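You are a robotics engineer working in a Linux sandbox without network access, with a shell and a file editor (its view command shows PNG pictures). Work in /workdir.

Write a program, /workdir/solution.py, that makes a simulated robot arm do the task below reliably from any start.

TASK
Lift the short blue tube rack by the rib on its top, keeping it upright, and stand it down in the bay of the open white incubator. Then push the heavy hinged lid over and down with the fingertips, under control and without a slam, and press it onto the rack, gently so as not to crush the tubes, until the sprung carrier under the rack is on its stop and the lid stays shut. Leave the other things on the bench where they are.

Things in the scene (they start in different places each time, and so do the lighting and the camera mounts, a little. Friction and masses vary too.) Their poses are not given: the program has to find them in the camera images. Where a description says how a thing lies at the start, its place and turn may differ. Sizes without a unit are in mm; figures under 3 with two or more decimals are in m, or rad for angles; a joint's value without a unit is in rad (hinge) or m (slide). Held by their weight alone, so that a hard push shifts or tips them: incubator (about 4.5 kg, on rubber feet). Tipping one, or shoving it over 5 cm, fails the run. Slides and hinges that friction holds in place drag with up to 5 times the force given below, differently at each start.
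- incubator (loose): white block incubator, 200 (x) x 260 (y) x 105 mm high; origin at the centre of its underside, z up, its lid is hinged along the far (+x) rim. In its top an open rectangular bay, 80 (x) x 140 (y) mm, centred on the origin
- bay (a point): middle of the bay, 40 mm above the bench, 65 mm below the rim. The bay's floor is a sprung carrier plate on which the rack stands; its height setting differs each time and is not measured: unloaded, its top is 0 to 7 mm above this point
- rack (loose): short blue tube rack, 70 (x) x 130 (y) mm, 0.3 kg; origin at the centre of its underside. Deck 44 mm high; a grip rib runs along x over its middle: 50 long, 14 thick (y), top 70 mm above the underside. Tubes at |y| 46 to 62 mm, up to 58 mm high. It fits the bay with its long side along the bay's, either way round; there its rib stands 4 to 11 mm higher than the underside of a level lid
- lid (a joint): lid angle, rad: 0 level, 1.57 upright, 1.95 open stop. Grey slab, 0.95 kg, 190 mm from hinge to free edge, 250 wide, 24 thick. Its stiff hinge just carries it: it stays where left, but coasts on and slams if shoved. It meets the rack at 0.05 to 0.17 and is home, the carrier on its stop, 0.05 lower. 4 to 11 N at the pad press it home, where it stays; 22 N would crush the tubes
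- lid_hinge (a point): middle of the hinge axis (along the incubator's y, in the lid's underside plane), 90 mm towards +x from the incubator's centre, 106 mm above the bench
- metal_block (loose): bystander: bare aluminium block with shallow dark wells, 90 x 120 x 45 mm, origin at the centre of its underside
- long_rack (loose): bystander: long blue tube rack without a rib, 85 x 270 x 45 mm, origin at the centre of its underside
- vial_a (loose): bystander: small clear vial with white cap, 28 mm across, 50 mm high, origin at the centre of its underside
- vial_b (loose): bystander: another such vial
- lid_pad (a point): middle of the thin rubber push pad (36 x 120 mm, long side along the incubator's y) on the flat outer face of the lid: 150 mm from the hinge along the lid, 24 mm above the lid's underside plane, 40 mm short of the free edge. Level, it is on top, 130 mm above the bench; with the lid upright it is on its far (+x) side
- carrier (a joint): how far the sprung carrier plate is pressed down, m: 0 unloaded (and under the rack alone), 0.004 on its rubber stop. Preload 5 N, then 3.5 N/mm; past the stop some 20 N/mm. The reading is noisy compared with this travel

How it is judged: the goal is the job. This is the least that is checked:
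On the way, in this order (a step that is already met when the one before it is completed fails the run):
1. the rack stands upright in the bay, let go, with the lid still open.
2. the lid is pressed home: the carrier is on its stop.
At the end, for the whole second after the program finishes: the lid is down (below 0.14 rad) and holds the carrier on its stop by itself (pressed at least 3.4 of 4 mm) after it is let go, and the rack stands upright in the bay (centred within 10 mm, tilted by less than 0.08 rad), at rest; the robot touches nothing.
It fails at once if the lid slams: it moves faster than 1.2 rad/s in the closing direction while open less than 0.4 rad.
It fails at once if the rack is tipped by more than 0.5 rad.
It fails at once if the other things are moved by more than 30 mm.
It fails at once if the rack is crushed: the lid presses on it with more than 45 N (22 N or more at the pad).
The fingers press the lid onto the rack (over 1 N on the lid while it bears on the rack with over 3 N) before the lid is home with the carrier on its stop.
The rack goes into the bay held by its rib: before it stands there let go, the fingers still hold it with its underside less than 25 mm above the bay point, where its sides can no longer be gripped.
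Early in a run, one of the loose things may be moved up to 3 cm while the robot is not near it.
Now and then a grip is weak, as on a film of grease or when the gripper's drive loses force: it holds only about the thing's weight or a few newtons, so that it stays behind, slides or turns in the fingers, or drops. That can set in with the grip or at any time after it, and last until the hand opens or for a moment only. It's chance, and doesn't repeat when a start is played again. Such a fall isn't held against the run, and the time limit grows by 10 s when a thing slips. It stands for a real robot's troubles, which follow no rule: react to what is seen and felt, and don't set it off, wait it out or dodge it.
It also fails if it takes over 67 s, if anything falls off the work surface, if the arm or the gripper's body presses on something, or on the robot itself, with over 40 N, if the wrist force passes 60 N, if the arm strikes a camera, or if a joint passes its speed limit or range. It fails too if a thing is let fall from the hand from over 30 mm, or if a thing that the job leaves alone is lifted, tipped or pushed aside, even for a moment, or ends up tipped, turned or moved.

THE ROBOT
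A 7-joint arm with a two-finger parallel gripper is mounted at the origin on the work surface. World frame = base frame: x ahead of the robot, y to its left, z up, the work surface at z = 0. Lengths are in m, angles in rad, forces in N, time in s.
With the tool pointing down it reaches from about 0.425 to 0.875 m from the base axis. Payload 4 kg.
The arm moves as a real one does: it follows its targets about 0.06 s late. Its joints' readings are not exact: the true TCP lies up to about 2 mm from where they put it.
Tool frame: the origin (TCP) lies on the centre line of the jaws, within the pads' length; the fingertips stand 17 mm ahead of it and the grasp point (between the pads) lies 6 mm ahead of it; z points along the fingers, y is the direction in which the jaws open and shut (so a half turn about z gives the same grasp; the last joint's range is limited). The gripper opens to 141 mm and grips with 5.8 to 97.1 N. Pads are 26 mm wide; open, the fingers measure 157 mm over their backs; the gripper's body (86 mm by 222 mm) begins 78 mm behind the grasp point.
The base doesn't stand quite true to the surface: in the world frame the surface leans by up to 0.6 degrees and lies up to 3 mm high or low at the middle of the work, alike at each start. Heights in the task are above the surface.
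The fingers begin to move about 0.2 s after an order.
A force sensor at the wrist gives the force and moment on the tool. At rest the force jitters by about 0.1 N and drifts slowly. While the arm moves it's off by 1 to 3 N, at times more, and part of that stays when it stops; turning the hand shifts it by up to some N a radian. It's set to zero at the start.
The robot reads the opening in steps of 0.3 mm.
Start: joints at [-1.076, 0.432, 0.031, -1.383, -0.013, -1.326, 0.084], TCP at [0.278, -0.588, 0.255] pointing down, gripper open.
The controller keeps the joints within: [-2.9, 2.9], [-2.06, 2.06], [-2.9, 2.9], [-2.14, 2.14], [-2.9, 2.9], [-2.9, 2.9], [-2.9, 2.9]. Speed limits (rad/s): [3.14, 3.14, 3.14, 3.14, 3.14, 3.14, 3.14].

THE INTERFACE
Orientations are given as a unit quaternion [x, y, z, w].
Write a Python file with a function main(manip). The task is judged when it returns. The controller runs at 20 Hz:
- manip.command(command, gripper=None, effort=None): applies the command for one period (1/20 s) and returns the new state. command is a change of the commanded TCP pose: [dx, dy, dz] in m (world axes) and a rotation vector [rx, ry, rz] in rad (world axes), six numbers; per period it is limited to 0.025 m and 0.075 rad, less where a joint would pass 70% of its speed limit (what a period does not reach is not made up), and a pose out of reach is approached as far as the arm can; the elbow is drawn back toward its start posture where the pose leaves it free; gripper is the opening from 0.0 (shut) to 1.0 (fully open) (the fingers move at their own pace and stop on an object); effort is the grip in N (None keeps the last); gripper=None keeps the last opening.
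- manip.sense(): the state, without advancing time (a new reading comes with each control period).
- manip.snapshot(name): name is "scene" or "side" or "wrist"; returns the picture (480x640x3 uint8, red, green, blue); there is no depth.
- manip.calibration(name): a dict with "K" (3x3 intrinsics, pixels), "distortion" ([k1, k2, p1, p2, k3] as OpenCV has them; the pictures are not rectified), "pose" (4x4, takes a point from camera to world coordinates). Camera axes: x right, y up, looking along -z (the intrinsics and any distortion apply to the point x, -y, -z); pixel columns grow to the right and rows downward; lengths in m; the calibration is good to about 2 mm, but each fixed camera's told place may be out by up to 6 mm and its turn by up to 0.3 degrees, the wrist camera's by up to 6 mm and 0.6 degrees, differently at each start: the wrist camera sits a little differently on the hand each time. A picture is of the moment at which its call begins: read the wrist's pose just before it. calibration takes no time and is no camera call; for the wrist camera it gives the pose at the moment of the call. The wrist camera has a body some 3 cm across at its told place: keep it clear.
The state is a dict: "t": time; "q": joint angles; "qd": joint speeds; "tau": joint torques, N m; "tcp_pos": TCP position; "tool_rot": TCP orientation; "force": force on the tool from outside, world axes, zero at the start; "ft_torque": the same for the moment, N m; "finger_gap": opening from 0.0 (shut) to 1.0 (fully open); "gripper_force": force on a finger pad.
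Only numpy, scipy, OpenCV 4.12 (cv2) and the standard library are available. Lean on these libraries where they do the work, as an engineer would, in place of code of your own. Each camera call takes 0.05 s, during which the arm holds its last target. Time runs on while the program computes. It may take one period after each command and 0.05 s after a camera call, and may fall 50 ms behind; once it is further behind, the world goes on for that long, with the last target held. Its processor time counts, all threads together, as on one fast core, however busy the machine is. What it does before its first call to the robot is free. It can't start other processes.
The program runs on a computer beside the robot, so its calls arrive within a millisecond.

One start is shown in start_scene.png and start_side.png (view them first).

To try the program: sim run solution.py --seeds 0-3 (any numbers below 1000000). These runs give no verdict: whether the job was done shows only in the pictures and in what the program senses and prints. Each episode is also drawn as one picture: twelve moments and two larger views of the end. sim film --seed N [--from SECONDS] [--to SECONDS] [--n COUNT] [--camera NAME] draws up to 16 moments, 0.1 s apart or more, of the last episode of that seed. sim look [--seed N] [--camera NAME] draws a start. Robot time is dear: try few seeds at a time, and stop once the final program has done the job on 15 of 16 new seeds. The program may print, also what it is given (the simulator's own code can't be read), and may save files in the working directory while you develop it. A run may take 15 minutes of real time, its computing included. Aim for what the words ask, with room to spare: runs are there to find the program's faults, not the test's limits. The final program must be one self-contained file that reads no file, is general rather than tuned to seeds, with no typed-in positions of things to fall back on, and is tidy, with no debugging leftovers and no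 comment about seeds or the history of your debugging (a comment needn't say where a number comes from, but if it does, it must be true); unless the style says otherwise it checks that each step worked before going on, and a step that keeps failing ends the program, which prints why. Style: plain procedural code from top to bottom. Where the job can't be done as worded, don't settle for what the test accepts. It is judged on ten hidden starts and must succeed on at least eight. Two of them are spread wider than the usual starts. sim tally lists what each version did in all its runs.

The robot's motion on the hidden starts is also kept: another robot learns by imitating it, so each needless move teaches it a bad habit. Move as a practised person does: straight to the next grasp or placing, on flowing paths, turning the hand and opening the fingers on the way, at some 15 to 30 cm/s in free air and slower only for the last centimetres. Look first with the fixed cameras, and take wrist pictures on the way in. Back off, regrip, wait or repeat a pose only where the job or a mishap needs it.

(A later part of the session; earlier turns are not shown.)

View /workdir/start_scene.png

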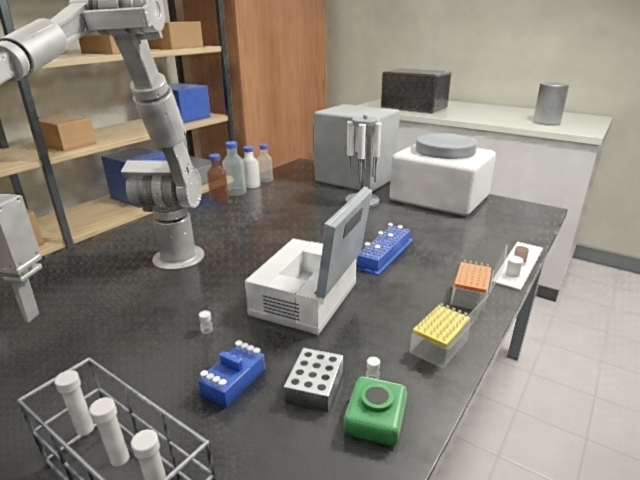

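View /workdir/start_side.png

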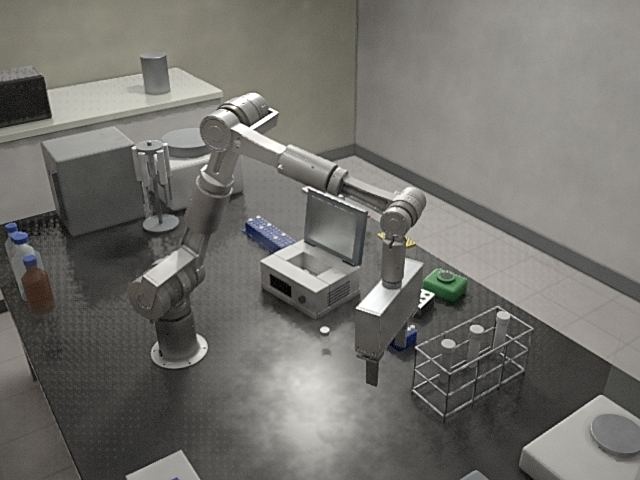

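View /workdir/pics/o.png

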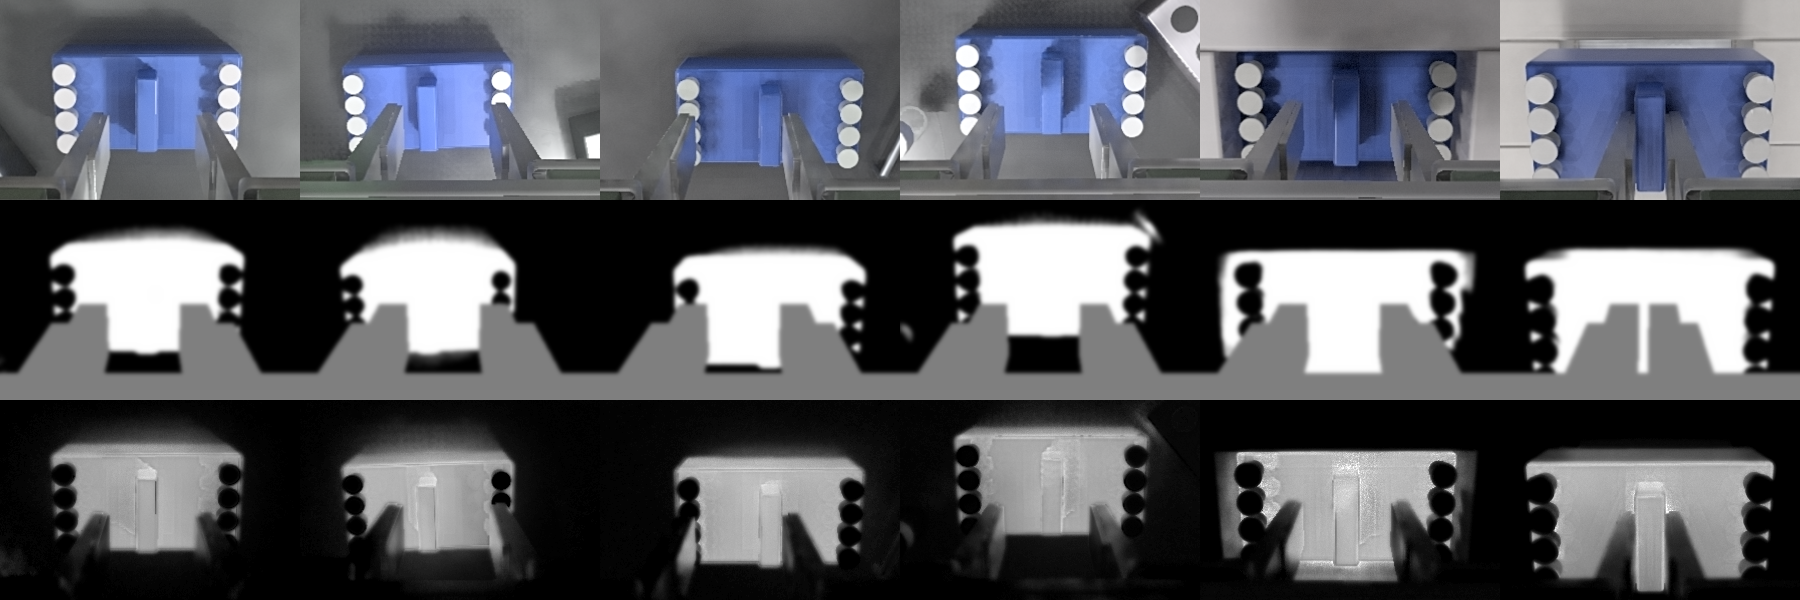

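```bash
cd /workdir && cat -n solution.py
```

```bash
cd /workdir && cat t14.py t13.py hook.py ed.py; sim tally
```

```text
     1	"""Stand the short blue rack in the incubator's bay, then close the lid and press it home.
     2	
     3	Things are found by a coarse search and then by fitting their known edges to the pictures.
     4	A hand pose is (x, y, z, yaw, pitch, roll) of the point between the fingertips. With all angles zero the
     5	fingers point down, open along y, and the wrist camera is on the +x side; a positive pitch leans the
     6	wrist towards the camera's side. Lengths are in m, angles in rad, forces in N.
     7	"""
     8	from collections import deque
     9	from itertools import chain, product
    10	
    11	import cv2
    12	import numpy as np
    13	from scipy.spatial.transform import Rotation
    14	
    15	cv2.setNumThreads(1)
    16	
    17	# The incubator and the rack.
    18	RIM, BAY_FLOOR, FLOOR_PLAY = 0.105, 0.040, 0.007
    19	BODY_HALF, BAY_HALF = (0.100, 0.130), (0.040, 0.070)
    20	HINGE = np.array([0.090, 0.0, 0.106])
    21	LID_LENGTH, LID_THICK, PAD_RADIUS = 0.190, 0.024, 0.150
    22	LID_HALF, PAD_HALF = (LID_LENGTH / 2, 0.125), (0.018, 0.060)
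    23	RACK_HALF, RIB_HALF = (0.035, 0.064), (0.025, 0.007)  # as seen: the deck's edges are rounded
    24	DECK, CAP_TOP, RIB_TOP = 0.044, 0.058, 0.070
    25	CAP_XS, CAP_Y, CAP_RADIUS = (-0.024, -0.008, 0.008, 0.024), 0.054, 0.0072
    26	
    27	# The robot.
    28	PERIOD, LAG = 0.05, 0.06
    29	TIP, TIP_HALF_WIDTH, JAW_SPAN = 0.017, 0.010, 0.141
    30	SHOULDER, HAND_LENGTH = np.array([0.0, 0.0, 0.243]), 0.362
    31	WRIST_RANGE = (0.472, 0.905)  # shoulder to wrist: short of the elbow's limit and of a straight arm
    32	TOOL_IN_HAND = np.array([[1, 0, 0, 0], [0, -1, 0, 0], [0, 0, -1, TIP], [0, 0, 0, 1.0]])
    33	
    34	# The way the job is done.
    35	FAST, NEAR, TURN_SPEED = 0.27, 0.08, 1.4
    36	SMOOTHING = np.hanning(10)[1:-1] / np.hanning(10).sum()
    37	TRIM = np.repeat([0.0015, 0.005], 3)  # the most position and turn error that is acted on in a period
    38	OPENING, GRIP_FORCE = 0.046, 50.0
    39	GRIP_HEIGHT = DECK + 0.007  # of the fingertips above the rack's underside
    40	CARRY_HEIGHT = RIM + 0.045  # of the rack's underside
    41	DODGE_ROLL = 0.22  # raises one end of the gripper's body by about 2 cm
    42	OVER_LID_HEIGHT = 0.180  # of the rack's underside, for the gripper's body to pass over the open lid
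    43	CAMERA_ROOM, LEAST_CAMERA_ROOM = 0.034, 0.020  # from the wrist camera's centre to the lid
    44	PRESS_FORCE, PRESS_LIMIT = 12.5, 17.0  # over the hinge's own drag; and in all
    45	CELL = 0.004  # of the plan views
    46	GOOD_FIT, SURE_FIT = 0.62, 0.87  # shares of a model's edges found in the pictures
    47	PITCHES = (0, 0.08, -0.08, 0.16, -0.16, 0.25, -0.25, 0.35, -0.35)  # tried for a rack that may have turned
    48	TURNED = 0.04  # a pitch in the fingers that is more than the pictures' error
    49	RANDOM = np.random.default_rng(0)
    50	TRIES = 4
    51	
    52	
    53	# ---------------------------------------------------------------- geometry
    54	
    55	def frame(values):
    56	    """4x4 pose from x, y, z and, as far as given, yaw, pitch and roll."""
    57	    pose = np.eye(4)
    58	    pose[:3, :3] = Rotation.from_euler("ZYX", (*values[3:], 0, 0, 0)[:3]).as_matrix()
    59	    pose[:3, 3] = values[:3]
    60	    return pose
    61	
    62	
    63	def values_of(pose):
    64	    return np.r_[pose[:3, 3], Rotation.from_matrix(pose[:3, :3]).as_euler("ZYX")]
    65	
    66	
    67	def transform(pose, points):
    68	    return np.asarray(points) @ pose[:3, :3].T + pose[:3, 3]
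    69	
    70	
    71	def raised(values, height):
    72	    return values + np.array([0, 0, height, 0, 0, 0])
    73	
    74	
    75	def facing(rack, yaw):
    76	    """The rack looks the same after a half turn: of its two poses, the one nearer to this yaw."""
    77	    if np.cos(rack[3] - yaw) >= 0:
    78	        return rack
    79	    return values_of(frame(rack) @ frame([0, 0, 0, np.pi]))
    80	
    81	
    82	def lid_frame(incubator, angle):
    83	    """The lid's frame: on the hinge, the free edge towards -x, z out of the face with the pad."""
    84	    return frame(incubator[:4]) @ frame([*HINGE, 0, angle])
    85	
    86	
    87	def outline(corners, spacing):
    88	    """Short strokes (n x 2 x 3) along a polyline."""
    89	    strokes = []
    90	    for a, b in zip(np.array(corners[:-1], float), np.array(corners[1:], float)):
    91	        length = np.linalg.norm(b - a)
    92	        count = max(1, round(length / spacing))
    93	        for share in (np.arange(count) + 0.5) / count:
    94	            middle = a + share * (b - a)
    95	            strokes.append([middle, middle + (b - a) / length * 1e-3])
    96	    return np.array(strokes)
    97	
    98	
    99	def rectangle(half, z, spacing, x=0.0):
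   100	    signs = ((1, 1), (1, -1), (-1, -1), (-1, 1), (1, 1))
   101	    return outline([(x + i * half[0], j * half[1], z) for i, j in signs], spacing)
   102	
   103	
   104	def block(half, height, spacing, x=0.0):
   105	    posts = [outline([(x + i * half[0], j * half[1], z) for z in (0, height)], spacing)
   106	             for i in (-1, 1) for j in (-1, 1)]
   107	    return np.vstack([rectangle(half, 0, spacing, x), rectangle(half, height, spacing, x), *posts])
   108	
   109	
   110	def circle(x, y, z, radius):
   111	    turn = np.linspace(0, 2 * np.pi, 10, endpoint=False)[:, None] + [0, 0.02]
   112	    return np.stack([x + radius * np.cos(turn), y + radius * np.sin(turn), np.full_like(turn, z)], axis=-1)
   113	
   114	
   115	def solid(half, low, high, x=0.0, y=0.0):
   116	    return np.array([(x - half[0], y - half[1], low), (x + half[0], y + half[1], high)])
   117	
   118	
   119	# A model is a list of parts: (pose, edges to look for, boxes that hide what is behind them).
   120	NO_EDGES = np.zeros((0, 2, 3))
   121	BODY_EDGES = np.vstack([block(BODY_HALF, RIM, 0.012), rectangle(BAY_HALF, RIM, 0.006)])
   122	LID_EDGES = np.vstack([block(LID_HALF, LID_THICK, 0.012, -LID_HALF[0]),
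   123	                       rectangle(PAD_HALF, LID_THICK, 0.008, -PAD_RADIUS)])
   124	LID_EDGES = LID_EDGES[LID_EDGES[:, 0, 0] < -0.01]  # the lid shows no edge at the hinge
   125	RACK_EDGES = np.vstack([block(RACK_HALF, DECK, 0.007), rectangle(RIB_HALF, RIB_TOP, 0.007),
   126	                        *[circle(x, y, CAP_TOP, CAP_RADIUS) for x in CAP_XS for y in (-CAP_Y, CAP_Y)]])
   127	RACK_SOLIDS = [solid(RACK_HALF, 0, DECK), solid(RIB_HALF, DECK, RIB_TOP),
   128	               *[solid((0.032, 0.008), DECK, CAP_TOP, y=y) for y in (-CAP_Y, CAP_Y)]]
   129	SEAM_EDGES = np.vstack([outline([(i * BAY_HALF[0], j * y, RIM) for y in (BAY_HALF[1], BODY_HALF[1])], 0.008)
   130	                        for i, j in product((-1, 1), repeat=2)])
   131	# Spots on the rack's deck look blue; those on its caps and in a ring around it do not.
   132	DECK_SPOTS = np.vstack([rectangle((0.032, 0.043), DECK, 0.007)[:, 0],
   133	                        [(x, y, DECK) for x in (-0.02, 0, 0.02) for y in (-0.03, 0, 0.03)]])
   134	CAP_SPOTS = np.vstack([circle(x, y, CAP_TOP, 0.005)[::2, 0] for x in CAP_XS for y in (-CAP_Y, CAP_Y)])
   135	RING_SPOTS = np.vstack([rectangle((0.039, 0.069), z, 0.012)[:, 0] for z in (0, DECK)])
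   136	
   137	
   138	def incubator_model(incubator):
   139	    """Body and lid, for x, y, z, yaw and lid angle."""
   140	    return [(frame(incubator[:4]), BODY_EDGES, [solid(BODY_HALF, 0, RIM)]),
   141	            (lid_frame(incubator, incubator[4]), LID_EDGES, [solid(LID_HALF, 0, LID_THICK, -LID_HALF[0])])]
   142	
   143	
   144	def top_model(incubator):
   145	    """The incubator as seen from close above: the seams in its top count, the lid only hides things."""
   146	    (body, edges, solids), (lid, _, lid_solids) = incubator_model(incubator)
   147	    return [(body, np.vstack([edges, SEAM_EDGES]), solids), (lid, NO_EDGES, lid_solids)]
   148	
   149	
   150	def rack_model(rack):
   151	    return [(frame(rack), RACK_EDGES, RACK_SOLIDS)]
   152	
   153	
   154	def bay_walls(incubator):
   155	    """The long walls of the bay, which hide the foot of a rack that stands in it."""
   156	    half = ((BODY_HALF[0] - BAY_HALF[0]) / 2, BODY_HALF[1])
   157	    walls = [solid(half, 0, RIM, x=side * (BAY_HALF[0] + half[0])) for side in (-1, 1)]
   158	    return [(frame(incubator[:4]), NO_EDGES, walls)]
   159	
   160	
   161	def hand_model(arm):
   162	    """What the gripper hides from the wrist camera."""
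   163	    solids = [solid((0.022, 0.120), 0.089, 0.160)]
   164	    for side in (-1, 1):
   165	        solids.append(solid((0.014, 0.007), 0, 0.089, y=side * (gap(arm) / 2 + 0.003)))
   166	        solids.append(solid((0.014, 0.011), 0.027, 0.089, y=side * (gap(arm) / 2 + 0.007)))
   167	    return [(hand_frame(arm), NO_EDGES, solids)]
   168	
   169	
   170	def edges_of(model):
   171	    return np.vstack([transform(pose, edges) for pose, edges, _ in model])
   172	
   173	
   174	# ---------------------------------------------------------------- seeing
   175	
   176	def look(arm, name):
   177	    """An undistorted picture with its projection matrix and the hand's pose at that moment."""
   178	    arm["state"] = arm["manip"].sense()
   179	    camera = arm["manip"].calibration(name)
   180	    picture = arm["manip"].snapshot(name)
   181	    arm["ordered"].append(arm["ordered"][-1])  # the arm holds its target meanwhile
   182	    return {"picture": cv2.undistort(picture, camera["K"], camera["distortion"]),
   183	            "P": camera["K"] @ np.diag([1.0, -1.0, -1.0]) @ np.linalg.inv(camera["pose"])[:3],
   184	            "eye": camera["pose"][:3, 3], "hand": hand_frame(arm), "hiding": hand_model(arm)}
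   185	
   186	
   187	def project(view, points):
   188	    pixels = points @ view["P"][:, :3].T + view["P"][:, 3]
   189	    return pixels[..., :2] / np.maximum(pixels[..., 2:], 1e-3)
   190	
   191	
   192	def in_sight(view, points, model):
   193	    """Which points lie in the picture with no solid between them and the camera."""
   194	    pixels = project(view, points)
   195	    seen = np.all((pixels > 12) & (pixels < np.array(view["picture"].shape[1::-1]) - 12), axis=1)
   196	    for pose, _, solids in model + view["hiding"]:
   197	        inverse = np.linalg.inv(pose)
   198	        eye = transform(inverse, view["eye"])
   199	        rays = transform(inverse, points) - eye + 1e-12
   200	        for low, high in solids:
   201	            a, b = (low + 5e-4 - eye) / rays, (high - 5e-4 - eye) / rays
   202	            enter, leave = np.minimum(a, b).max(axis=1), np.maximum(a, b).min(axis=1)
   203	            seen &= (enter > leave) | (enter > 1) | (leave < 0)
   204	    return seen
   205	
   206	
   207	def edge_offsets(view, strokes, reach):
   208	    """For each stroke: its normal in the picture, and the offset and contrast of the best edge along that."""
   209	    pixels = project(view, strokes)
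   210	    along = pixels[:, 1] - pixels[:, 0]
   211	    along /= np.linalg.norm(along, axis=1, keepdims=True) + 1e-12
   212	    normal = along[:, ::-1] * [1, -1]
   213	    steps = np.arange(-reach - 2, reach + 3)
   214	    spots = pixels[:, :1] + steps[:, None] * normal[:, None]
   215	    profile = np.mean([cv2.remap(view["picture"], np.float32(spots + shift * along[:, None]), None, cv2.INTER_LINEAR)
   216	                       for shift in (-1, 0, 1)], axis=0)
   217	    slope = np.linalg.norm(profile[:, 2:] - profile[:, :-2], axis=2)
   218	    before, here, after = slope[:, :-2], slope[:, 1:-1], slope[:, 2:]
   219	    merit = np.sqrt(here) * ((here >= before) & (here >= after)) * np.exp(-(steps[2:-2] / reach) ** 2)
   220	    best = np.arange(len(merit)), merit.argmax(axis=1)
   221	    fraction = (before - after)[best] / np.minimum(2 * (before - 2 * here + after)[best], -1e-6)
   222	    return normal, best[1] - reach + np.clip(fraction, -0.5, 0.5), here[best] * (merit[best] > 0)
   223	
   224	
   225	def fit_edges(views, model_of, guess, spread, reaches=(8, 5, 3, 3), tolerance=1.3):
   226	    """Fit a model's edges to the pictures. Returns its values and the share of its edges that were found."""
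   227	    guess, count = np.array(guess, float), len(guess)
   228	    # Where several cameras must agree, each picture may also shift by a few pixels.
   229	    spread = np.r_[spread, np.full(2 * len(views), 3.0 if len(views) > 1 else 1e-3)]
   230	    change = np.zeros(len(spread))
   231	    for reach in reaches:
   232	        values = guess + (change * spread)[:count]
   233	        model = model_of(values)
   234	        strokes = edges_of(model)
   235	        nudged = np.array([edges_of(model_of(values + 1e-4 * axis))[:, 0] for axis in np.eye(count)])
   236	        rows, offsets, sharp = [], [], []
   237	        for index, view in enumerate(views):
   238	            shift = slice(count + 2 * index, count + 2 * index + 2)
   239	            view = dict(view, P=view["P"] + np.outer([*(change * spread)[shift], 0], view["P"][2]))
   240	            seen = in_sight(view, strokes[:, 0], model)
   241	            if seen.sum() < 30:
   242	                return values, 0.0
   243	            normal, offset, contrast = edge_offsets(view, strokes[seen], reach)
   244	            motion = (project(view, nudged[:, seen]) - project(view, strokes[seen, 0])) / 1e-4
   245	            row = np.zeros((len(offset), len(spread)))
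   246	            row[:, :count], row[:, shift] = np.sum(motion * normal, axis=2).T, normal
   247	            rows.append(row * spread)
   248	            offsets.append(offset)
   249	            sharp.append(contrast > 10)
   250	        sharp = np.concatenate(sharp)
   251	        rows = np.vstack(rows)[sharp]
   252	        wanted = np.concatenate(offsets)[sharp] + rows @ change
   253	        for _ in range(8):  # reweighted least squares: stray edges fade out, the prior does not
   254	            weighted = rows.T / (1 + ((rows @ change - wanted) / (reach / 4)) ** 2)
   255	            change = np.linalg.solve(weighted @ rows + np.eye(len(spread)), weighted @ wanted)
   256	    return guess + (change * spread)[:count], np.sum(np.abs(rows @ change - wanted) < tolerance) / len(sharp)
   257	
   258	
   259	def best_fit(views, model_of, guesses, spread, enough=SURE_FIT, tolerance=1.3):
   260	    """The best fit from several guesses; one that is good enough ends the search."""
   261	    best = None, -1.0
   262	    for guess in guesses:
   263	        best = max(best, fit_edges(views, model_of, guess, spread, tolerance=tolerance), key=lambda fit: fit[1])
   264	        if best[1] > enough:
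   265	            break
   266	    return best
   267	
   268	
   269	def plan_view(view, picture, z, grid):
   270	    """The picture as seen from above on the plane at height z, resampled on the grid."""
   271	    to_world, cells = grid
   272	    plane = np.vstack([to_world, [0, 0, z], [0, 0, 1]])
   273	    return cv2.warpPerspective(picture, view["P"] @ plane, (cells, cells),
< truncated lines 274-651 >
...= np.linalg.norm(found[:2] - rack[:2]), found
   652	        rack[2] = np.clip(rack[2], base - 0.003, base + 0.003)
   653	        if np.abs(rack[4:]).max() < 0.1:
   654	            rack[4:] = 0
   655	        if hovering and shift < 0.0035:
   656	            break
   657	        hover = values_of(frame(rack) @ frame([0, 0, 0.035]) @ grip)
   658	        if not (glide(arm, hover, 0.12, blocked) and finish(arm, blocked, 6 if hovering else 0)):
   659	            return None
   660	        hovering = True
   661	    else:
   662	        return None
   663	    free_moment = np.array(arm["state"]["ft_torque"])
   664	    if straddle_rib(arm, values_of(frame(rack) @ grip), blocked):
   665	        return rack
   666	    # Something tall beside the rack may be under one end of the gripper's body: the moment tells which end.
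   667	    hand = hand_frame(arm)
   668	    lever = (arm["state"]["ft_torque"] - free_moment) @ hand[:3, 0] / (force(arm) - free)[2]
   669	    if abs(lever) < 0.04:
   670	        return None
   671	    arm["opening"] = OPENING
   672	    rolled = values_of(frame(rack) @ frame([0, 0, 0.004]) @ grip @ frame([0, 0, 0, 0, 0, np.sign(lever) * DODGE_ROLL]))
   673	    glide(arm, np.r_[rolled[:2], hand[2, 3] + 0.003, rolled[3:]], NEAR)
   674	    finish(arm, periods=3)
   675	    return rack if straddle_rib(arm, rolled, blocked) else None
   676	
   677	
   678	def way_to_bay(incubator, hand, grip):
   679	    """Hand poses that lift the rack from this one and bring it in from the side, past the lid, over the bay."""
   680	    y = transform(np.linalg.inv(frame(incubator[:4])), hand[:3])[1]
   681	    if abs(y) > 0.3:  # there is room to turn the hand before it gets to the lid
   682	        lift, entry = 0.09, (0.25, CARRY_HEIGHT)
   683	    else:
   684	        lift, entry = OVER_LID_HEIGHT, (0.15, OVER_LID_HEIGHT)
   685	    way = [raised(hand, max(lift + GRIP_HEIGHT - hand[2], 0.02))]
   686	    for distance, height in (entry, (0.05, CARRY_HEIGHT), (0.0, CARRY_HEIGHT)):
   687	        if abs(y) >= distance:
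   688	            way.append(values_of(frame(incubator[:4]) @ frame([0, np.sign(y) * distance, height]) @ grip))
   689	    return way
   690	
   691	
   692	def carry_rack(arm, way):
   693	    """Follow the way, gently at both ends. False if the rack is lost."""
   694	    goals = [raised(arm["goals"][-1], 0.012), *way]
   695	    speeds = [NEAR] + [0.24] * (len(way) - 1) + [0.13]
   696	    return all(glide(arm, goal, speed, lambda: not holding(arm)) for goal, speed in zip(goals, speeds))
   697	
   698	
   699	def aim_at_bay(arm, incubator, grip):
   700	    """The incubator and the hand's true pose on the rack, or None. Both come from one wrist picture,
   701	    so that the camera's mounting error drops out."""
   702	    for _ in range(2):
   703	        view = look(arm, "wrist")
   704	        expected = values_of(view["hand"] @ np.linalg.inv(grip))
   705	        spread = [0.008, 0.004, 0.007, 0.01, 0.04, 0.005]
   706	        rack = refine_rack(view, incubator, [expected], spread, PITCHES[:3], least=0.76)
   707	        if rack is None or abs(rack[4] - expected[4]) > TURNED:
   708	            rack = refine_rack(view, incubator, [expected], spread, PITCHES)
   709	        if rack is not None:
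   710	            found = refine_incubator(dict(view, hiding=view["hiding"] + rack_model(rack)), incubator)
   711	            if found is not None:
   712	                return found, np.linalg.inv(frame(rack)) @ view["hand"]
   713	        finish(arm)
   714	    return None
   715	
   716	
   717	def hand_in_bay(arm, incubator, grip):
   718	    """The hand's pose with the rack in the bay, tilting the rack a little if the camera or the arm's reach
   719	    needs that; and whether this is enough."""
   720	    middle, back = bay_frame(incubator) @ frame([0, 0, DECK / 2]), frame([0, 0, -DECK / 2]) @ grip
   721	    hands = (values_of(middle @ frame([0, 0, 0, 0, 0.01 * tilt]) @ back) for tilt in sorted(range(-6, 7), key=abs))
   722	    return roomiest(arm, incubator, hands, LEAST_CAMERA_ROOM)
   723	
   724	
   725	def set_down(arm, hand, play):
   726	    """Lower the rack until it is felt to stand, within play of the hand's given pose. False if it does not."""
   727	    free = usual_force(arm)
   728	    touched = (not glide(arm, raised(hand, play), NEAR, lambda: force(arm)[2] - free[2] > 8 or not holding(arm))
   729	               or not glide(arm, raised(hand, -play - 0.008), 0.018,
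   730	                            lambda: force(arm)[2] - usual_force(arm)[2] > 3.5 or not holding(arm)))
   731	    halt(arm)
   732	    return touched and hand_frame(arm)[2, 3] < hand[2] + play + 0.008
   733	
   734	
   735	def seat_rack(arm, hand):
   736	    """Line the rack up over the bay and lower it in. False if it catches on the rim or is lost on the way."""
   737	    at_rim = raised(hand, RIM + 0.010 - BAY_FLOOR)
   738	    if not glide(arm, at_rim, 0.06, lambda: not holding(arm)):
   739	        return False
   740	    if np.linalg.norm(hand_frame(arm)[:2, 3] - hand[:2]) > 0.005:
   741	        finish(arm, lambda: np.linalg.norm(hand_frame(arm)[:2, 3] - hand[:2]) < 0.004, 12)
   742	    return set_down(arm, hand, FLOOR_PLAY / 2 + 0.003)
   743	
   744	
   745	def insert_rack(arm, incubator, grip):
   746	    """From over the bay, aim and lower the rack in. Returns the incubator, the grip and whether the rack stands."""
   747	    lean = values_of(grip)[4]
   748	    for attempt in range(2):
   749	        if attempt > 0:
   750	            rise(arm, CARRY_HEIGHT + grip[2, 3])
   751	        glide(arm, raised(arm["goals"][-1], -0.01), 0.04)
   752	        aim = aim_at_bay(arm, incubator, grip) if holding(arm) else None
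   753	        if aim is None:
   754	            break
   755	        incubator, grip = aim
   756	        hand, has_room = hand_in_bay(arm, incubator, grip)
   757	        if not has_room and abs(values_of(grip)[4] - lean) > TURNED:
   758	            break
   759	        if seat_rack(arm, hand):
   760	            return incubator, grip, True
   761	        if not holding(arm):
   762	            break
   763	    return incubator, grip, False
   764	
   765	
   766	def put_back(arm, incubator, rack, grip):
   767	    """Stand the rack where it was picked up, so that it can be gripped afresh."""
   768	    hand = values_of(frame(rack) @ grip)
   769	    rise(arm, CARRY_HEIGHT + grip[2, 3])
   770	    if carry_rack(arm, [*way_to_bay(incubator, hand, grip)[-2::-1], raised(hand, 0.035)]):
   771	        set_down(arm, hand, 0.012)
   772	
   773	
   774	def leave_rack(arm, incubator):
   775	    """Let go and rise, checking on the way that the rack stands in the bay."""
   776	    let_go(arm)
   777	    glide(arm, raised(arm["goals"][-1], 0.06), 0.13)
   778	    expected = values_of(bay_frame(incubator))
   779	    rack = refine_rack(look(arm, "wrist"), incubator, [expected], [0.004, 0.004, 0.004, 0.03, 0.005, 0.03])
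   780	    return rack is not None and in_bay(rack, incubator)
   781	
   782	
   783	def load_rack(arm, incubator, rack):
   784	    """One try at standing the rack in the bay. Returns the incubator's pose and what went wrong, if anything."""
   785	    grip = choose_grip(arm, incubator)
   786	    rack = reach_for_rack(arm, incubator, rack, grip)
   787	    if rack is None:
   788	        return incubator, "the fingers could not be brought round the rib"
   789	    # While the fingers shut, see whether the incubator is still where it was.
   790	    if rack[2] < BAY_FLOOR / 2:
   791	        views = [look(arm, "scene"), look(arm, "side")]
   792	        found = find_incubator(views, incubator, 0.048, incubator[3] + np.arange(-0.18, 0.19, 0.06))
   793	        incubator = incubator if found is None else found
   794	    finish(arm, lambda: arm["state"]["gripper_force"] > GRIP_FORCE / 2, 12)
   795	    if not holding(arm):
   796	        return incubator, "the fingers did not shut on the rib"
   797	    level = values_of(frame(rack) @ grip)
   798	    if abs(arm["goals"][-1][5] - level[5]) > DODGE_ROLL / 2:  # level the hand as the rack comes off the bench
   799	        glide(arm, raised(level, 0.03), NEAR)
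   800	
   801	    if in_bay(rack, incubator):  # it fell in: lift it a little and stand it down by hand
   802	        hand = arm["goals"][-1]
   803	        glide(arm, raised(hand, 0.008), NEAR)
   804	        finish(arm)
   805	        seated = set_down(arm, hand, 0.004)
   806	    elif carry_rack(arm, way_to_bay(incubator, arm["goals"][-1], grip)):
   807	        incubator, grip, seated = insert_rack(arm, incubator, grip)
   808	    else:
   809	        seated = False
   810	    if seated:
   811	        return incubator, None if leave_rack(arm, incubator) else "the rack is not seen to stand in the bay"
   812	    if not holding(arm):
   813	        return incubator, "the rack slipped out of the fingers"
   814	    put_back(arm, incubator, rack, grip)
   815	    return incubator, "the rack could not be lined up with the bay"
   816	
   817	
   818	def look_for_rack(arm, incubator):
   819	    """After a mishap: open the fingers, draw the hand up and find the rack again. Returns its pose or None."""
   820	    let_go(arm)
   821	    x, y, z, yaw, _, _ = arm["goals"][-1]
   822	    rise(arm, 0.17)
   823	    glide(arm, np.array([x, y, 0.2 if z < 0.15 else 0.26, yaw, 0, 0]), FAST)
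   824	    for _ in range(2):
   825	        finish(arm)
   826	        rack = find_fallen_rack(look(arm, "wrist"), incubator)
   827	        if rack is None:
   828	            rack = find_rack([look(arm, "scene"), look(arm, "side")], arm["goals"][-1], 0.4)
   829	        if rack is not None:
   830	            return rack
   831	    return None
   832	
   833	
   834	def on_pad(incubator, angle):
   835	    """The hand's pose with the fingertips on the pad of the lid at this angle, leaning so that they lead."""
   836	    lid = lid_frame(incubator, angle)
   837	    pitch = np.interp(angle, [0.45, 1.6], [0.1, 0.4])
   838	    hand = within_reach(np.r_[transform(lid, [-PAD_RADIUS, 0, LID_THICK]), incubator[3], pitch, 0])
   839	    hand[:3] += TIP_HALF_WIDTH * abs(np.sin(angle - hand[4])) * lid[:3, 2]
   840	    return hand
   841	
   842	
   843	def reach_behind_lid(arm, incubator, angle):
   844	    """Pass over the lid's free edge, shutting the fingers, and come down where the pad would be at this angle."""
   845	    arm["opening"] = 0.0
   846	    behind = on_pad(incubator, angle)
   847	    edge = transform(lid_frame(incubator, incubator[4]), [-LID_LENGTH, 0, LID_THICK / 2])
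   848	    outward = frame(incubator[:4])[:3, 0]
   849	    rise(arm, 0.19)
   850	    for distance, pitch in ((-0.035, behind[4] / 2), (0.05, behind[4])):
   851	        glide(arm, np.r_[edge + distance * outward + [0, 0, 0.03], incubator[3], pitch, 0], FAST)
   852	    glide(arm, behind, 0.15)
   853	
   854	
   855	def close_lid(arm, incubator, angle):
   856	    """Swing the lid down from this angle and press it home. Returns what went wrong, if anything."""
   857	    free, first = usual_force(arm), angle
   858	    # Slow where the fingers meet the lid, and again low down, where it would coast on.
   859	    while angle > 0.25:
   860	        angle -= PERIOD * min(np.interp(first - angle, [0.25, 0.5], [0.5, 1.1]),
   861	                              np.interp(angle, [0.3, 0.55, 0.9], [0.25, 0.6, 1.1]))
   862	        step(arm, on_pad(incubator, angle))
   863	        if np.linalg.norm(force(arm) - free) > 30:
   864	            halt(arm)
   865	            return "the lid does not give way"
   866	    # The first pushes measure the hinge's drag; the press is counted from that and slows as the force builds.
   867	    drags = []
   868	    while angle > -0.12:
   869	        push = (force(arm) - free) @ lid_frame(incubator, angle)[:3, 2]
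   870	        if len(drags) < 8:
   871	            drags.append(push)
   872	        press = push - np.median(drags)
   873	        if press > PRESS_FORCE or push > PRESS_LIMIT:
   874	            halt(arm)
   875	            return None
   876	        angle -= PERIOD * np.interp(press, [1.5, 6], [0.19, 0.035])
   877	        step(arm, on_pad(incubator, angle), gain=0)
   878	    return "the lid did not come to bear on the rack"
   879	
   880	
   881	def lift_off_lid(arm, incubator):
   882	    """Take the fingers off the lid. Returns the angle at which it stays, or None if it is not made out."""
   883	    glide(arm, raised(arm["goals"][-1], 0.012), NEAR)
   884	    glide(arm, raised(arm["goals"][-1], 0.055), 0.2)
   885	    finish(arm)
   886	    guesses = [[*incubator[:4], angle] for angle in np.arange(0, 0.4, 0.04)]
   887	    found, share = best_fit([look(arm, "wrist")], incubator_model, guesses, [0.003, 0.003, 0.002, 0.01, 0.05])
   888	    return found[4] if share > 0.4 else None
   889	
   890	
   891	def main(manip):
   892	    arm = make_arm(manip)
   893	    ahead = np.array([0.55, 0.0])  # the searches cover the bench around this point in front of the arm
   894	    for _ in range(TRIES):
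   895	        views = [look(arm, "scene"), look(arm, "side")]
   896	        incubator = find_incubator(views, ahead, 0.32, np.arange(-0.72, 0.73, 0.06))
   897	        rack = find_rack(views, ahead, 0.52)
   898	        if incubator is not None and rack is not None:
   899	            break
   900	    else:
   901	        print("Stopped: the", "incubator" if incubator is None else "rack", "is not found in the pictures.")
   902	        return
   903	
   904	    for attempt in range(1, TRIES + 1):
   905	        incubator, trouble = load_rack(arm, incubator, rack)
   906	        if trouble is None:
   907	            break
   908	        print(f"Try {attempt}: {trouble}.")
   909	        rack = look_for_rack(arm, incubator)
   910	        if rack is None:
   911	            print("Stopped: the rack is not found standing anywhere.")
   912	            return
   913	    else:
   914	        print("Stopped: the rack could not be stood in the bay.")
   915	        return
   916	
   917	    angle = incubator[4] + 0.2
   918	    reach_behind_lid(arm, incubator, angle)
   919	    for attempt in range(1, 3):
   920	        trouble = close_lid(arm, incubator, angle)
   921	        if trouble is not None:
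   922	            rise(arm, RIM + LID_LENGTH + 0.04)
   923	            finish(arm)
   924	            print(f"Stopped: {trouble}.")
   925	            return
   926	        stays_at = lift_off_lid(arm, incubator)
   927	        if stays_at is not None and stays_at < 0.15:
   928	            print(f"Done: the rack is in the bay and the lid stays down at {stays_at:.2f} rad.")
   929	            return
   930	        print(f"Press {attempt}: the lid is not seen to stay down.")
   931	        angle = 0.45
   932	        if attempt == 1:
   933	            glide(arm, on_pad(incubator, angle), NEAR)
   934	    print("Stopped: the lid could not be pressed home.")
```

```text
from dbg import *
import time
for f in sorted(glob.glob('data/r_*.pkl')):
    L,S,E=pickle.load(open(f,'rb'));inc=[x[4] for x in E if x[0]=='find_incubator'][-1];aims=[x for x in E if x[0]=='aim_at_bay'];o=[]
    for n,ts,t1,i,(r,q) in [e for e in E if e[0]=='best_fit']:
        if r is None or len(r)!=6: continue
        v=S[i-1][2];held=any(a[1]<=ts<=a[2] for a in aims);sp=[.008,.004,.007,.01,.04,.005] if held else [.018,.018,.003,.1,.005,.005]
        if q<.6: r=r*[1,1,1,1,0,0]
        t=time.time();F=[refine_rack(v,inc,[r],sp,PITCHES[:3] if held else (0,0)) for j in range(4)];t=(time.time()-t)/4
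        o.append(f"{'H' if held else ''}{q:.2f}:"+','.join('--' if x is None else str(round(1e3*np.linalg.norm(x[:3]-r[:3]))) for x in F)+f"({t*1e3:.0f}ms)")
    print(f[7:12],*o)
from dbg import *
import time,solution
class M:
    def __init__(s,d):s.d=d
    def sense(s):return s.d['s']
    def calibration(s,n):return s.d[n][0]
    def snapshot(s,n):return s.d[n][1]
fs=sorted(glob.glob('data/g*.pkl'));C=[]
fe=solution.fit_edges
def fe2(*a,**k):
    r=fe(*a,**k);C.append(r);return r
solution.fit_edges=fe2
for k,f in enumerate(fs):
    arm=make_arm(M(pickle.load(open(f,'rb'))));V=[look(arm,n) for n in('scene','side')];c=np.array([.55,0])
    inc=find_incubator(V,c,.32,np.arange(-.72,.73,.06));q=C[-1][1];t=time.time();r=find_rack(V,c,.52);t=time.time()-t
    F=[[fit_patch(v,p,c,.52) for p in blue_patches(v)] for v in V]
    m=lambda F,s:round(float(max([x[1] for x in F if x[0] is not None and x[0][1]*s>0]+[0])),2)
    print(k,inc.round(3),round(q,2),None if r is None else r[[0,1,3]].round(3),round(t,2),'true',m(F[0],-1),m(F[1],-1),'false',m(F[0],1),m(F[1],1))

# ---- development wrapper
import pickle as _pk, time as _tm, hashlib as _h
np.set_printoptions(precision=4,suppress=True,linewidth=200)
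_LOG=[];_SH=[];_EV=[];_M=[None]
def _wrap(name,show=True):
    f=globals()[name]
    def g(*a,**k):
        t=_M[0].sense()['t']; r=f(*a,**k); _EV.append((name,t,_M[0].sense()['t'],len(_SH),r))
        if show:
            o=r
            if name=='aim_at_bay' and r is not None: o=(r[0],values_of(r[1]))
            if name=='choose_grip': o=values_of(r)[4]
            print(f"{t:5.2f}-{_M[0].sense()['t']:5.2f} {name}",o)
        return r
    globals()[name]=g
for _n in 'find_incubator find_rack find_fallen_rack best_fit choose_grip reach_for_rack carry_rack aim_at_bay hand_in_bay set_down put_back leave_rack close_lid lift_off_lid'.split():
    if _n in globals(): _wrap(_n)
_look=look
def look(arm,name):
    v=_look(arm,name);_SH.append((name,arm['state']['t'],v));return v
_step=step
def step(arm,*a,**k):
    _inject(arm);_step(arm,*a,**k);_LOG.append((arm['state'],arm['ordered'][-1]))
def _inject(arm): pass
_main=main
def main(manip):
    _M[0]=manip
    tag=_h.md5(manip.calibration('scene')['pose'].tobytes()).hexdigest()[:5];print('tag',tag)
    try:_main(manip)
    finally:_pk.dump((_LOG,_SH,_EV),open(f'/workdir/data/r_{tag}.pkl','wb'))
s=open('solution.py').read()
def rep(a,b):
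    global s
    assert s.count(a)==1,a
    s=s.replace(a,b)
def between(a,b,new):
    global s
    i=s.index(a);j=s.index(b,i) if b else len(s);s=s[:i]+new+s[j:]
def save(): open('solution.py','w').write(s)
versions 1-2: 13 runs
version 3, dev.py: 2 runs, on seeds 0-1; peak wrist force 16 N, highest fall 0 mm, largest shift of a thing to be left alone 0 mm
version 4, dev.py: 4 runs, on seeds 0-3; peak wrist force 14 N, highest fall 0 mm, largest shift of a thing to be left alone 0 mm
version 5, dev.py: 4 runs, on seeds 0-3; peak wrist force 15 N, highest fall 87 mm, largest shift of a thing to be left alone 0 mm
version 6, dev.py: 4 runs, on seeds 0-3; peak wrist force 55 N, highest fall 39 mm, largest shift of a thing to be left alone 0 mm
version 7, dev.py: 2 runs, on seeds 1,3; peak wrist force 15 N, highest fall 0 mm, largest shift of a thing to be left alone 0 mm
version 8, dev.py: 1 runs, on seeds 1; peak wrist force 18 N, highest fall 0 mm, largest shift of a thing to be left alone 0 mm
version 9, dev.py: 6 runs, on seeds 4-9; peak wrist force 15 N, highest fall 0 mm, largest shift of a thing to be left alone 0 mm
version 10, solution.py: 8 runs, on seeds 100-107; peak wrist force 15 N, highest fall 0 mm, largest shift of a thing to be left alone 0 mm
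version 11, grab.py: 37 runs, on seeds 20-55,103; peak wrist force 0 N, highest fall 0 mm, largest shift of a thing to be left alone 0 mm
version 12, dev.py: 2 runs, on seeds 43,103; peak wrist force 15 N, highest fall 0 mm, largest shift of a thing to be left alone 0 mm
version 13, solution.py: 8 runs, on seeds 200-207; peak wrist force 27 N, highest fall 0 mm, largest shift of a thing to be left alone 0 mm
version 14, dev.py: 2 runs, on seeds 202,206; peak wrist force 27 N, highest fall 0 mm, largest shift of a thing to be left alone 0 mm
The program as it stands hasn't run.
```

```bash
cd /workdir && sed -n 274,664p solution.py
```

```text
                               flags=cv2.INTER_LINEAR | cv2.WARP_INVERSE_MAP)


def box_mean(plan, half_x, half_y):
    return cv2.blur(plan, (2 * round(half_x / CELL) + 1, 2 * round(half_y / CELL) + 1))


def scan(score_of, centre, radius, size, yaws):
    """The x, y and yaw near centre at which a thing of this half size scores highest; and that score."""
    border = round(size / CELL) + 3
    cells = 2 * (round(radius / CELL) + border) + 1
    best = None, -np.inf
    for yaw in yaws:
        axes = CELL * frame([0, 0, 0, yaw])[:2, :2]
        to_world = np.c_[axes, centre[:2] - axes.sum(axis=1) * (cells - 1) / 2]
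        _, score, _, cell = cv2.minMaxLoc(score_of((to_world, cells))[border:-border, border:-border])
        if score > best[1]:
            best = np.r_[to_world @ [cell[0] + border, cell[1] + border, 1], yaw], score
    return best


def scan_incubator(views, centre, radius, yaws):
    """Search for the bright outlines of the incubator's top and foot, and for the darker bay."""
    shades = [cv2.GaussianBlur(np.log(np.float32(view["picture"][..., 0]) + 15), (0, 0), 1) for view in views]

    def score_of(grid):
        score = 0
        for view, shade in zip(views, shades):
            for z, outlines in ((RIM, ((BODY_HALF, 1), (BAY_HALF, -1))), (0, ((BODY_HALF, 1),))):
                plan = plan_view(view, shade, z, grid)
                over_x, over_y = (np.tanh(cv2.Sobel(plan, -1, i, 1 - i, scale=1.5)) for i in (1, 0))
                for (x, y), sign in outlines:
                    ends, sides = sign * y * box_mean(over_x, 0, y), sign * x * box_mean(over_y, x, 0)
                    for way in (-1, 1):
                        score = score + np.maximum(way * np.roll(ends, way * round(x / CELL), 1), 0)
                        score = score + np.maximum(way * np.roll(sides, way * round(y / CELL), 0), 0)
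        return score

    (x, y, yaw), _ = scan(score_of, centre, radius, BODY_HALF[1], yaws)
    return [x, y, 0.0, yaw]


def blueness(picture):
    red, green, blue = cv2.split(np.float32(picture))
    return np.clip(((blue - np.maximum(red, green)) / (blue + 15) - 0.06) / 0.1, 0, 1)


def scan_lid(views, body, angles):
    """The one of these angles at which the lid's edges lie best on edges in the pictures."""
    scores = np.zeros(len(angles))
    for index, angle in enumerate(angles):
        model = incubator_model([*body, angle])
        strokes = edges_of(model[1:])
        for view in views:
            seen = in_sight(view, strokes[:, 0], model)
            if seen.any():
                _, offset, contrast = edge_offsets(view, strokes[seen], 3)
                scores[index] += np.mean(np.minimum(contrast, 50) * np.exp(-(offset / 2.5) ** 2))
    return angles[scores.argmax()]


def find_incubator(views, centre, radius, yaws):
    """The open incubator's x, y, z, yaw and lid angle from the fixed cameras, or None."""
    body = scan_incubator(views, centre, radius, yaws)
    guess = [*body, scan_lid(views, body, np.arange(1.4, 2.0, 0.04))]
    incubator, share = fit_edges(views, incubator_model, guess, [0.01, 0.01, 0.002, 0.05, 0.05], (12, 8, 5, 3))
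    return incubator if share > GOOD_FIT else None


def blank_hidden(view, plane):
    """Zero this map of the picture where the hand, or what it holds, is in the way; and soften it."""
    for pose, _, solids in view["hiding"]:
        for box in solids:
            corners = project(view, transform(pose, list(product(*box.T))))
            cv2.fillConvexPoly(plane, cv2.convexHull(np.int32(corners)), 0)
    return cv2.GaussianBlur(plane, (0, 0), 2)


def match_edges(view, incubator, radius, turns):
    """The incubator, shifted and turned so that its edges and seams lie best on edges in the picture."""
    shade = cv2.GaussianBlur(np.log(np.float32(view["picture"][..., 1]) + 15), (0, 0), 1)
    slopes = [blank_hidden(view, np.tanh(2 * np.abs(cv2.Sobel(shade, -1, i, 1 - i)))) for i in (1, 0)]
    slopes = cv2.merge([slopes[0] - slopes[1] / 2, slopes[1] - slopes[0] / 2])
    steps = np.arange(-radius, radius + 1e-6, 0.003)
    shifts = np.float32(list(product(steps, steps, [0])))
    best = None, -np.inf
    for turn in turns:
        model = incubator_model(incubator + [0, 0, 0, turn, 0])
        strokes = np.vstack([edges_of(model), transform(model[0][0], SEAM_EDGES)])
        strokes = strokes[in_sight(dict(view, hiding=[]), strokes[:, 0], model)]
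        normals = np.abs(np.diff(project(view, strokes), axis=1)[:, 0, ::-1])
        normals /= np.linalg.norm(normals, axis=1, keepdims=True)
        pixels = project(dict(view, P=np.float32(view["P"])), np.float32(strokes[:, 0]) + shifts[:, None])
        scores = np.tensordot(cv2.remap(slopes, pixels, None, cv2.INTER_LINEAR), normals, 2)
        if scores.max() > best[1]:
            best = incubator + [*shifts[scores.argmax()], turn, 0], scores.max()
    return best[0]


def refine_incubator(view, incubator):
    """The incubator as a wrist picture shows it, or None. The wider search is made only if it is needed."""
    guesses = (match_edges(view, incubator, radius, turns)
               for radius, turns in ((0.024, (-0.02, 0, 0.02)), (0.051, np.arange(-0.15, 0.16, 0.03))))
    found, share = best_fit([view], top_model, guesses, [0.01, 0.01, 0.004, 0.03, 0.01], enough=0.8, tolerance=2.0)
    return found if share > 0.75 else None


def match_colours(view, blue, rack, pitch, spread):
    """The pose around this one, at this added pitch, that best explains where the picture is blue.
    It is found by a narrowing random search."""
    to_caps = frame([0, 0, CAP_TOP])
    start = frame(rack) @ to_caps @ frame([0, 0, 0, 0, pitch]) @ np.linalg.inv(to_caps)
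    beyond_ring = 2 * transform(start, RING_SPOTS) - view["eye"]
    ring = RING_SPOTS[in_sight(dict(view, hiding=[]), beyond_ring, [(start, NO_EDGES, RACK_SOLIDS)])]
    spots = np.float32(np.vstack([DECK_SPOTS, CAP_SPOTS, ring]) - to_caps[:3, 3])
    others = len(spots) - len(DECK_SPOTS)
    weights = np.repeat([1 / len(DECK_SPOTS), -1 / others], [len(DECK_SPOTS), others])
    local = dict(view, P=np.float32(view["P"] @ start @ to_caps))
    best = np.zeros((1, 6))
    for scale, count in ((1.2, 900), (0.5, 400), (0.25, 200), (0.15, 200), (0.08, 200)):
        jitter = RANDOM.normal(0, spread, (count, 6)) * [1, 1, 1, 1, 0, 1]
        moves = np.vstack([best, RANDOM.choice(best, count) + scale * jitter])
        turns = np.float32(Rotation.from_euler("ZYX", moves[:, 3:]).as_matrix())
        pixels = project(local, spots @ turns.transpose(0, 2, 1) + np.float32(moves[:, None, :3]))
        best = moves[np.argsort(-cv2.remap(blue, pixels, None, cv2.INTER_LINEAR) @ weights)[:8]]
    return values_of(start @ to_caps @ frame(best[0]) @ np.linalg.inv(to_caps))


def refine_rack(view, incubator, expected, spread, pitches=(0, 0), least=GOOD_FIT):
    """The rack as a wrist picture shows it, within about spread of one of the expected poses; or None."""
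    blue = blank_hidden(view, 2 * blueness(view["picture"]) - 1)
    matches = (match_colours(view, blue, rack, pitch, spread) for pitch, rack in product(pitches, expected))
    # A match can be out by one cap along the rows.
    guesses = (values_of(frame(match) @ frame([caps * (CAP_XS[1] - CAP_XS[0]), 0, 0]))
               for match in matches for caps in (0, -1, 1))
    found, share = best_fit([view], lambda rack: rack_model(rack) + bay_walls(incubator), guesses, spread)
    return found if share > least else None


def blue_patches(view):
    """The convex outlines of the blue patches in the picture, thin gaps bridged."""
    blue = np.uint8(blank_hidden(view, blueness(view["picture"])) > 0.5)
    blue = cv2.morphologyEx(blue, cv2.MORPH_CLOSE, np.ones((7, 7), np.uint8))
    patches, _ = cv2.findContours(blue, cv2.RETR_EXTERNAL, cv2.CHAIN_APPROX_SIMPLE)
    return [np.float32(cv2.convexHull(patch)) for patch in patches if cv2.contourArea(patch) > 200]


def onto_plane(view, pixels, z):
    return cv2.perspectiveTransform(pixels, np.linalg.inv(view["P"] @ [[1, 0, 0], [0, 1, 0], [0, 0, z], [0, 0, 1]]))


def overlap(view, rack, patch):
    """Intersection over union of the rack's silhouette and a patch."""
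    corners = [corner for box in RACK_SOLIDS[:2] for corner in product(*box.T)]
    shape = cv2.convexHull(np.float32(project(view, transform(frame(rack), corners))))
    common, _ = cv2.intersectConvexConvex(shape, patch)
    return common / (cv2.contourArea(shape) + cv2.contourArea(patch) - common)


def fit_patch(view, patch, centre, radius):
    """The rack on the bench near centre that best explains this blue patch, and how well it does:
    by its silhouette, its edges, and its caps not being blue."""
    moments = cv2.moments(patch)
    x, y = onto_plane(view, np.array([[[moments["m10"], moments["m01"]]]]) / moments["m00"], DECK * 0.6)[0, 0]
    poses = [np.array([x, y, 0, yaw, 0, 0]) for yaw in np.arange(0, np.pi, 0.12)]
    poses.sort(key=lambda pose: -overlap(view, pose, patch))
    best = None, 0.0
    if np.hypot(x - centre[0], y - centre[1]) > radius or overlap(view, poses[0], patch) < 0.55:
        return best
    for shift, pose in product(((0, 0), (-0.008, 0), (0.008, 0), (0, -0.008), (0, 0.008)), poses[:6]):
        rack, share = fit_edges([view], rack_model, pose + [*shift, 0, 0, 0, 0],
                                [0.01, 0.01, 1e-4, 0.1, 1e-3, 1e-3], (6, 4, 3, 3))
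        caps = np.float32(project(view, transform(frame(rack), list(product(CAP_XS, (-CAP_Y, CAP_Y), [CAP_TOP])))))
        white = 1 - blueness(cv2.remap(view["picture"], caps[None], None, cv2.INTER_LINEAR)).mean()
        best = max(best, (rack, share * overlap(view, rack, patch) * white), key=lambda fit: fit[1])
        if best[1] > 0.68:
            break
    return best


def find_rack(views, centre, radius):
    """The rack standing on the bench, from the first of these views that shows it; or None."""
    for view in views:
        fits = [(None, 0.5)]
        for patch in sorted(blue_patches(view), key=lambda patch: -patch[:, 0, 1].max()):  # nearest first
            fits.append(fit_patch(view, patch, centre, radius))
            if fits[-1][1] > 0.68:
                break
        rack, _ = max(fits, key=lambda fit: fit[1])
        if rack is not None:
            return rack
    return None


def find_fallen_rack(view, incubator):
    """The rack somewhere below the wrist camera, perhaps askew on the incubator or in its bay; or None."""
    patches = blue_patches(view)
    expected = []
    # It may be on the bench, in the bay, on top of the incubator, or down in the bay with one end only.
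    for (base, roll), patch in product(((0, 0), (BAY_FLOOR, 0), (RIM, 0), (0.08, 0.5), (0.08, -0.5)), patches):
        (x, y), sides, degrees = cv2.minAreaRect(onto_plane(view, patch, base + DECK))
        if 0.05 < min(sides) < 0.11 and 0.10 < max(sides) < 0.17:
            expected.append([x, y, base, np.radians(degrees + 90 * (sides[0] > sides[1])), 0, roll])
    return refine_rack(view, incubator, expected, [0.01, 0.01, 0.015, 0.1, 0.02, 0.12], PITCHES, least=0.76)


# ---------------------------------------------------------------- moving

def make_arm(manip):
    """The arm's record: its last reading, recent goals, the poses last ordered, and recent forces."""
    arm = {"manip": manip, "state": manip.sense(), "opening": JAW_SPAN}
    hand = hand_frame(arm)
    arm["camera"] = transform(np.linalg.inv(hand), manip.calibration("wrist")["pose"][:3, 3])
    arm["goals"] = deque([values_of(hand)] * len(SMOOTHING), len(SMOOTHING))
    arm["ordered"] = deque([values_of(hand)] * 2, 2)
    arm["forces"] = deque([np.zeros(3)], 12)
    return arm


def tool_frame(arm):
    pose = frame(arm["state"]["tcp_pos"])
    pose[:3, :3] = Rotation.from_quat(arm["state"]["tool_rot"]).as_matrix()
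    return pose


def hand_frame(arm):
    return tool_frame(arm) @ np.linalg.inv(TOOL_IN_HAND)


def gap(arm):
    return arm["state"]["finger_gap"] * JAW_SPAN


def force(arm):
    return np.array(arm["state"]["force"])


def usual_force(arm):
    return np.median(arm["forces"], axis=0)


def holding(arm):
    return -0.004 < gap(arm) - 2 * RIB_HALF[1] < 0.006


def within_reach(goal):
    """The goal, pitched as little as is needed to keep the wrist within the elbow's range."""
    leans = np.linspace(-0.5, 0.5, 201)
    angles = np.tile(goal[3:], (len(leans), 1)) + np.outer(leans, [0, 1, 0])
    wrists = goal[:3] + Rotation.from_euler("ZYX", angles).apply([0, 0, HAND_LENGTH])
    spans = np.linalg.norm(wrists - SHOULDER, axis=1)
    cost = np.abs(spans - np.clip(spans, *WRIST_RANGE)) + 0.05 * np.abs(leans)
    return np.r_[goal[:3], angles[cost.argmin()]]


def difference(to, start):
    return np.r_[to[:3, 3] - start[:3, 3], Rotation.from_matrix(to[:3, :3] @ start[:3, :3].T).as_rotvec()]


def step(arm, goal, gain=0.1):
    """One period towards the goal. Blending the recent goals rounds corners, starts and stops."""
    arm["goals"].append(within_reach(goal))
    pose = SMOOTHING @ np.array(arm["goals"])
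    older, last, new = (frame(values) @ TOOL_IN_HAND for values in (*arm["ordered"], pose))
    # Orders are relative, so the arm drifts off them; what its lag does not explain is slowly trimmed away.
    drift = np.clip(difference(last, tool_frame(arm)) - LAG / PERIOD * difference(last, older), -TRIM, TRIM)
    arm["state"] = arm["manip"].command(difference(new, last) + gain * drift, arm["opening"] / JAW_SPAN, GRIP_FORCE)
    arm["ordered"].append(pose)
    arm["forces"].append(force(arm))


def halt(arm):
    arm["goals"].extend([SMOOTHING @ np.array(arm["goals"])] * len(SMOOTHING))


def glide(arm, goal, speed, stop=None):
    """Head straight for the goal and flow on into the next move. False if stop() ended it."""
    start = arm["goals"][-1]
    way = within_reach(goal) - start
    way[3] = (way[3] + np.pi) % (2 * np.pi) - np.pi
    duration = max(np.linalg.norm(way[:3]) / speed, np.linalg.norm(way[3:]) / TURN_SPEED)
    count = max(1, round(duration / PERIOD))
    for index in range(1, count + 1):
        step(arm, start + way * index / count)
        if stop and stop():
            return False
    return True


def finish(arm, stop=None, periods=len(SMOOTHING)):
    """Let the hand run out to its last goal. False if stop() ended it."""
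    for _ in range(periods):
        step(arm, arm["goals"][-1])
        if stop and stop():
            return False
    return True


def rise(arm, height):
    """Go straight up until the fingertips are at least at this height."""
    glide(arm, raised(arm["goals"][-1], max(height - arm["goals"][-1][2], 0)), FAST)


def let_go(arm):
    arm["opening"] = OPENING
    finish(arm, lambda: gap(arm) > 2 * RIB_HALF[1] + 0.008, 20)


# ---------------------------------------------------------------- the job

def roomiest(arm, incubator, hands, room):
    """Of these hand poses at the bay, the first that is within reach and leaves the wrist camera this much room
    from the open lid, or else the one that comes nearest. Returns it, and whether it has all it needs."""
    to_lid = np.linalg.inv(lid_frame(incubator, incubator[4]))
    best = None, np.inf
    for hand in hands:
        out_of_reach = HAND_LENGTH * abs(within_reach(hand)[4] - hand[4])
        cramped = room + transform(to_lid @ frame(hand), arm["camera"])[2]
        best = min(best, (hand, max(out_of_reach - 0.002, 0) + max(cramped, 0)), key=lambda option: option[1])
        if best[1] == 0:
            break
    return best[0], best[1] == 0


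def choose_grip(arm, incubator):
    """The hand's pose on the rack: over the rib, and leaning if the camera or the arm's reach needs that."""
    bay = bay_frame(incubator)
    hands = (values_of(bay @ frame([0, 0, GRIP_HEIGHT, 0, 0.01 * lean])) for lean in sorted(range(-20, 21), key=abs))
    return np.linalg.inv(bay) @ frame(roomiest(arm, incubator, hands, CAMERA_ROOM)[0])


def bay_frame(incubator):
    """The rack's pose in the bay, with the carrier at its middle setting."""
    return frame(incubator[:4]) @ frame([0, 0, BAY_FLOOR + FLOOR_PLAY / 2])


def in_bay(rack, incubator):
    x, y, z, _, pitch, roll = values_of(np.linalg.inv(bay_frame(incubator)) @ frame(rack))
    return max(abs(x), abs(y)) < 0.01 and z < 0.014 and np.hypot(pitch, roll) < 0.08


def straddle_rib(arm, hand, blocked):
    """Go down the last centimetres and order the fingers shut, so that they start as the hand comes to rest."""
    if not (glide(arm, hand, 0.06, blocked) and finish(arm, blocked, 2)):
        return False
    arm["opening"] = 0.0
    if not finish(arm, blocked, 5):  # touching something within the last millimetres: ease off it
        glide(arm, raised(values_of(hand_frame(arm)), 0.001), NEAR)
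        finish(arm, periods=5)
    return True


def reach_for_rack(arm, incubator, rack, grip):
    """Come down over the rack, aiming by wrist pictures, until the fingers are round its rib.
    Returns the rack's pose, or None."""
    rack = facing(rack, np.arctan2(rack[1], rack[0]))
    base, free = rack[2], usual_force(arm)

    def blocked():
        touching = force(arm)[2] - free[2] > 9
        if touching:
            halt(arm)
        return touching

    arm["opening"] = OPENING
    hand = values_of(frame(rack) @ grip)
    if not (glide(arm, raised(hand, 0.15 - base / 2), FAST, blocked)
            and glide(arm, raised(hand, 0.09 - base / 4), 0.15, blocked)):
        return None
    # The last picture is taken with the fingertips just over the rib, and again if the rack is on the move.
    hovering = False
    for _ in range(6):
        found = refine_rack(look(arm, "wrist"), incubator, [rack], [0.018, 0.018, 0.003, 0.1, 0.005, 0.005])
        if found is None:
            if not finish(arm, blocked, 6):
                return None
            continue
        shift, rack = np.linalg.norm(found[:2] - rack[:2]), found
        rack[2] = np.clip(rack[2], base - 0.003, base + 0.003)
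        if np.abs(rack[4:]).max() < 0.1:
            rack[4:] = 0
        if hovering and shift < 0.0035:
            break
        hover = values_of(frame(rack) @ frame([0, 0, 0.035]) @ grip)
        if not (glide(arm, hover, 0.12, blocked) and finish(arm, blocked, 6 if hovering else 0)):
            return None
        hovering = True
    else:
        return None
    free_moment = np.array(arm["state"]["ft_torque"])
    if straddle_rib(arm, values_of(frame(rack) @ grip), blocked):
```

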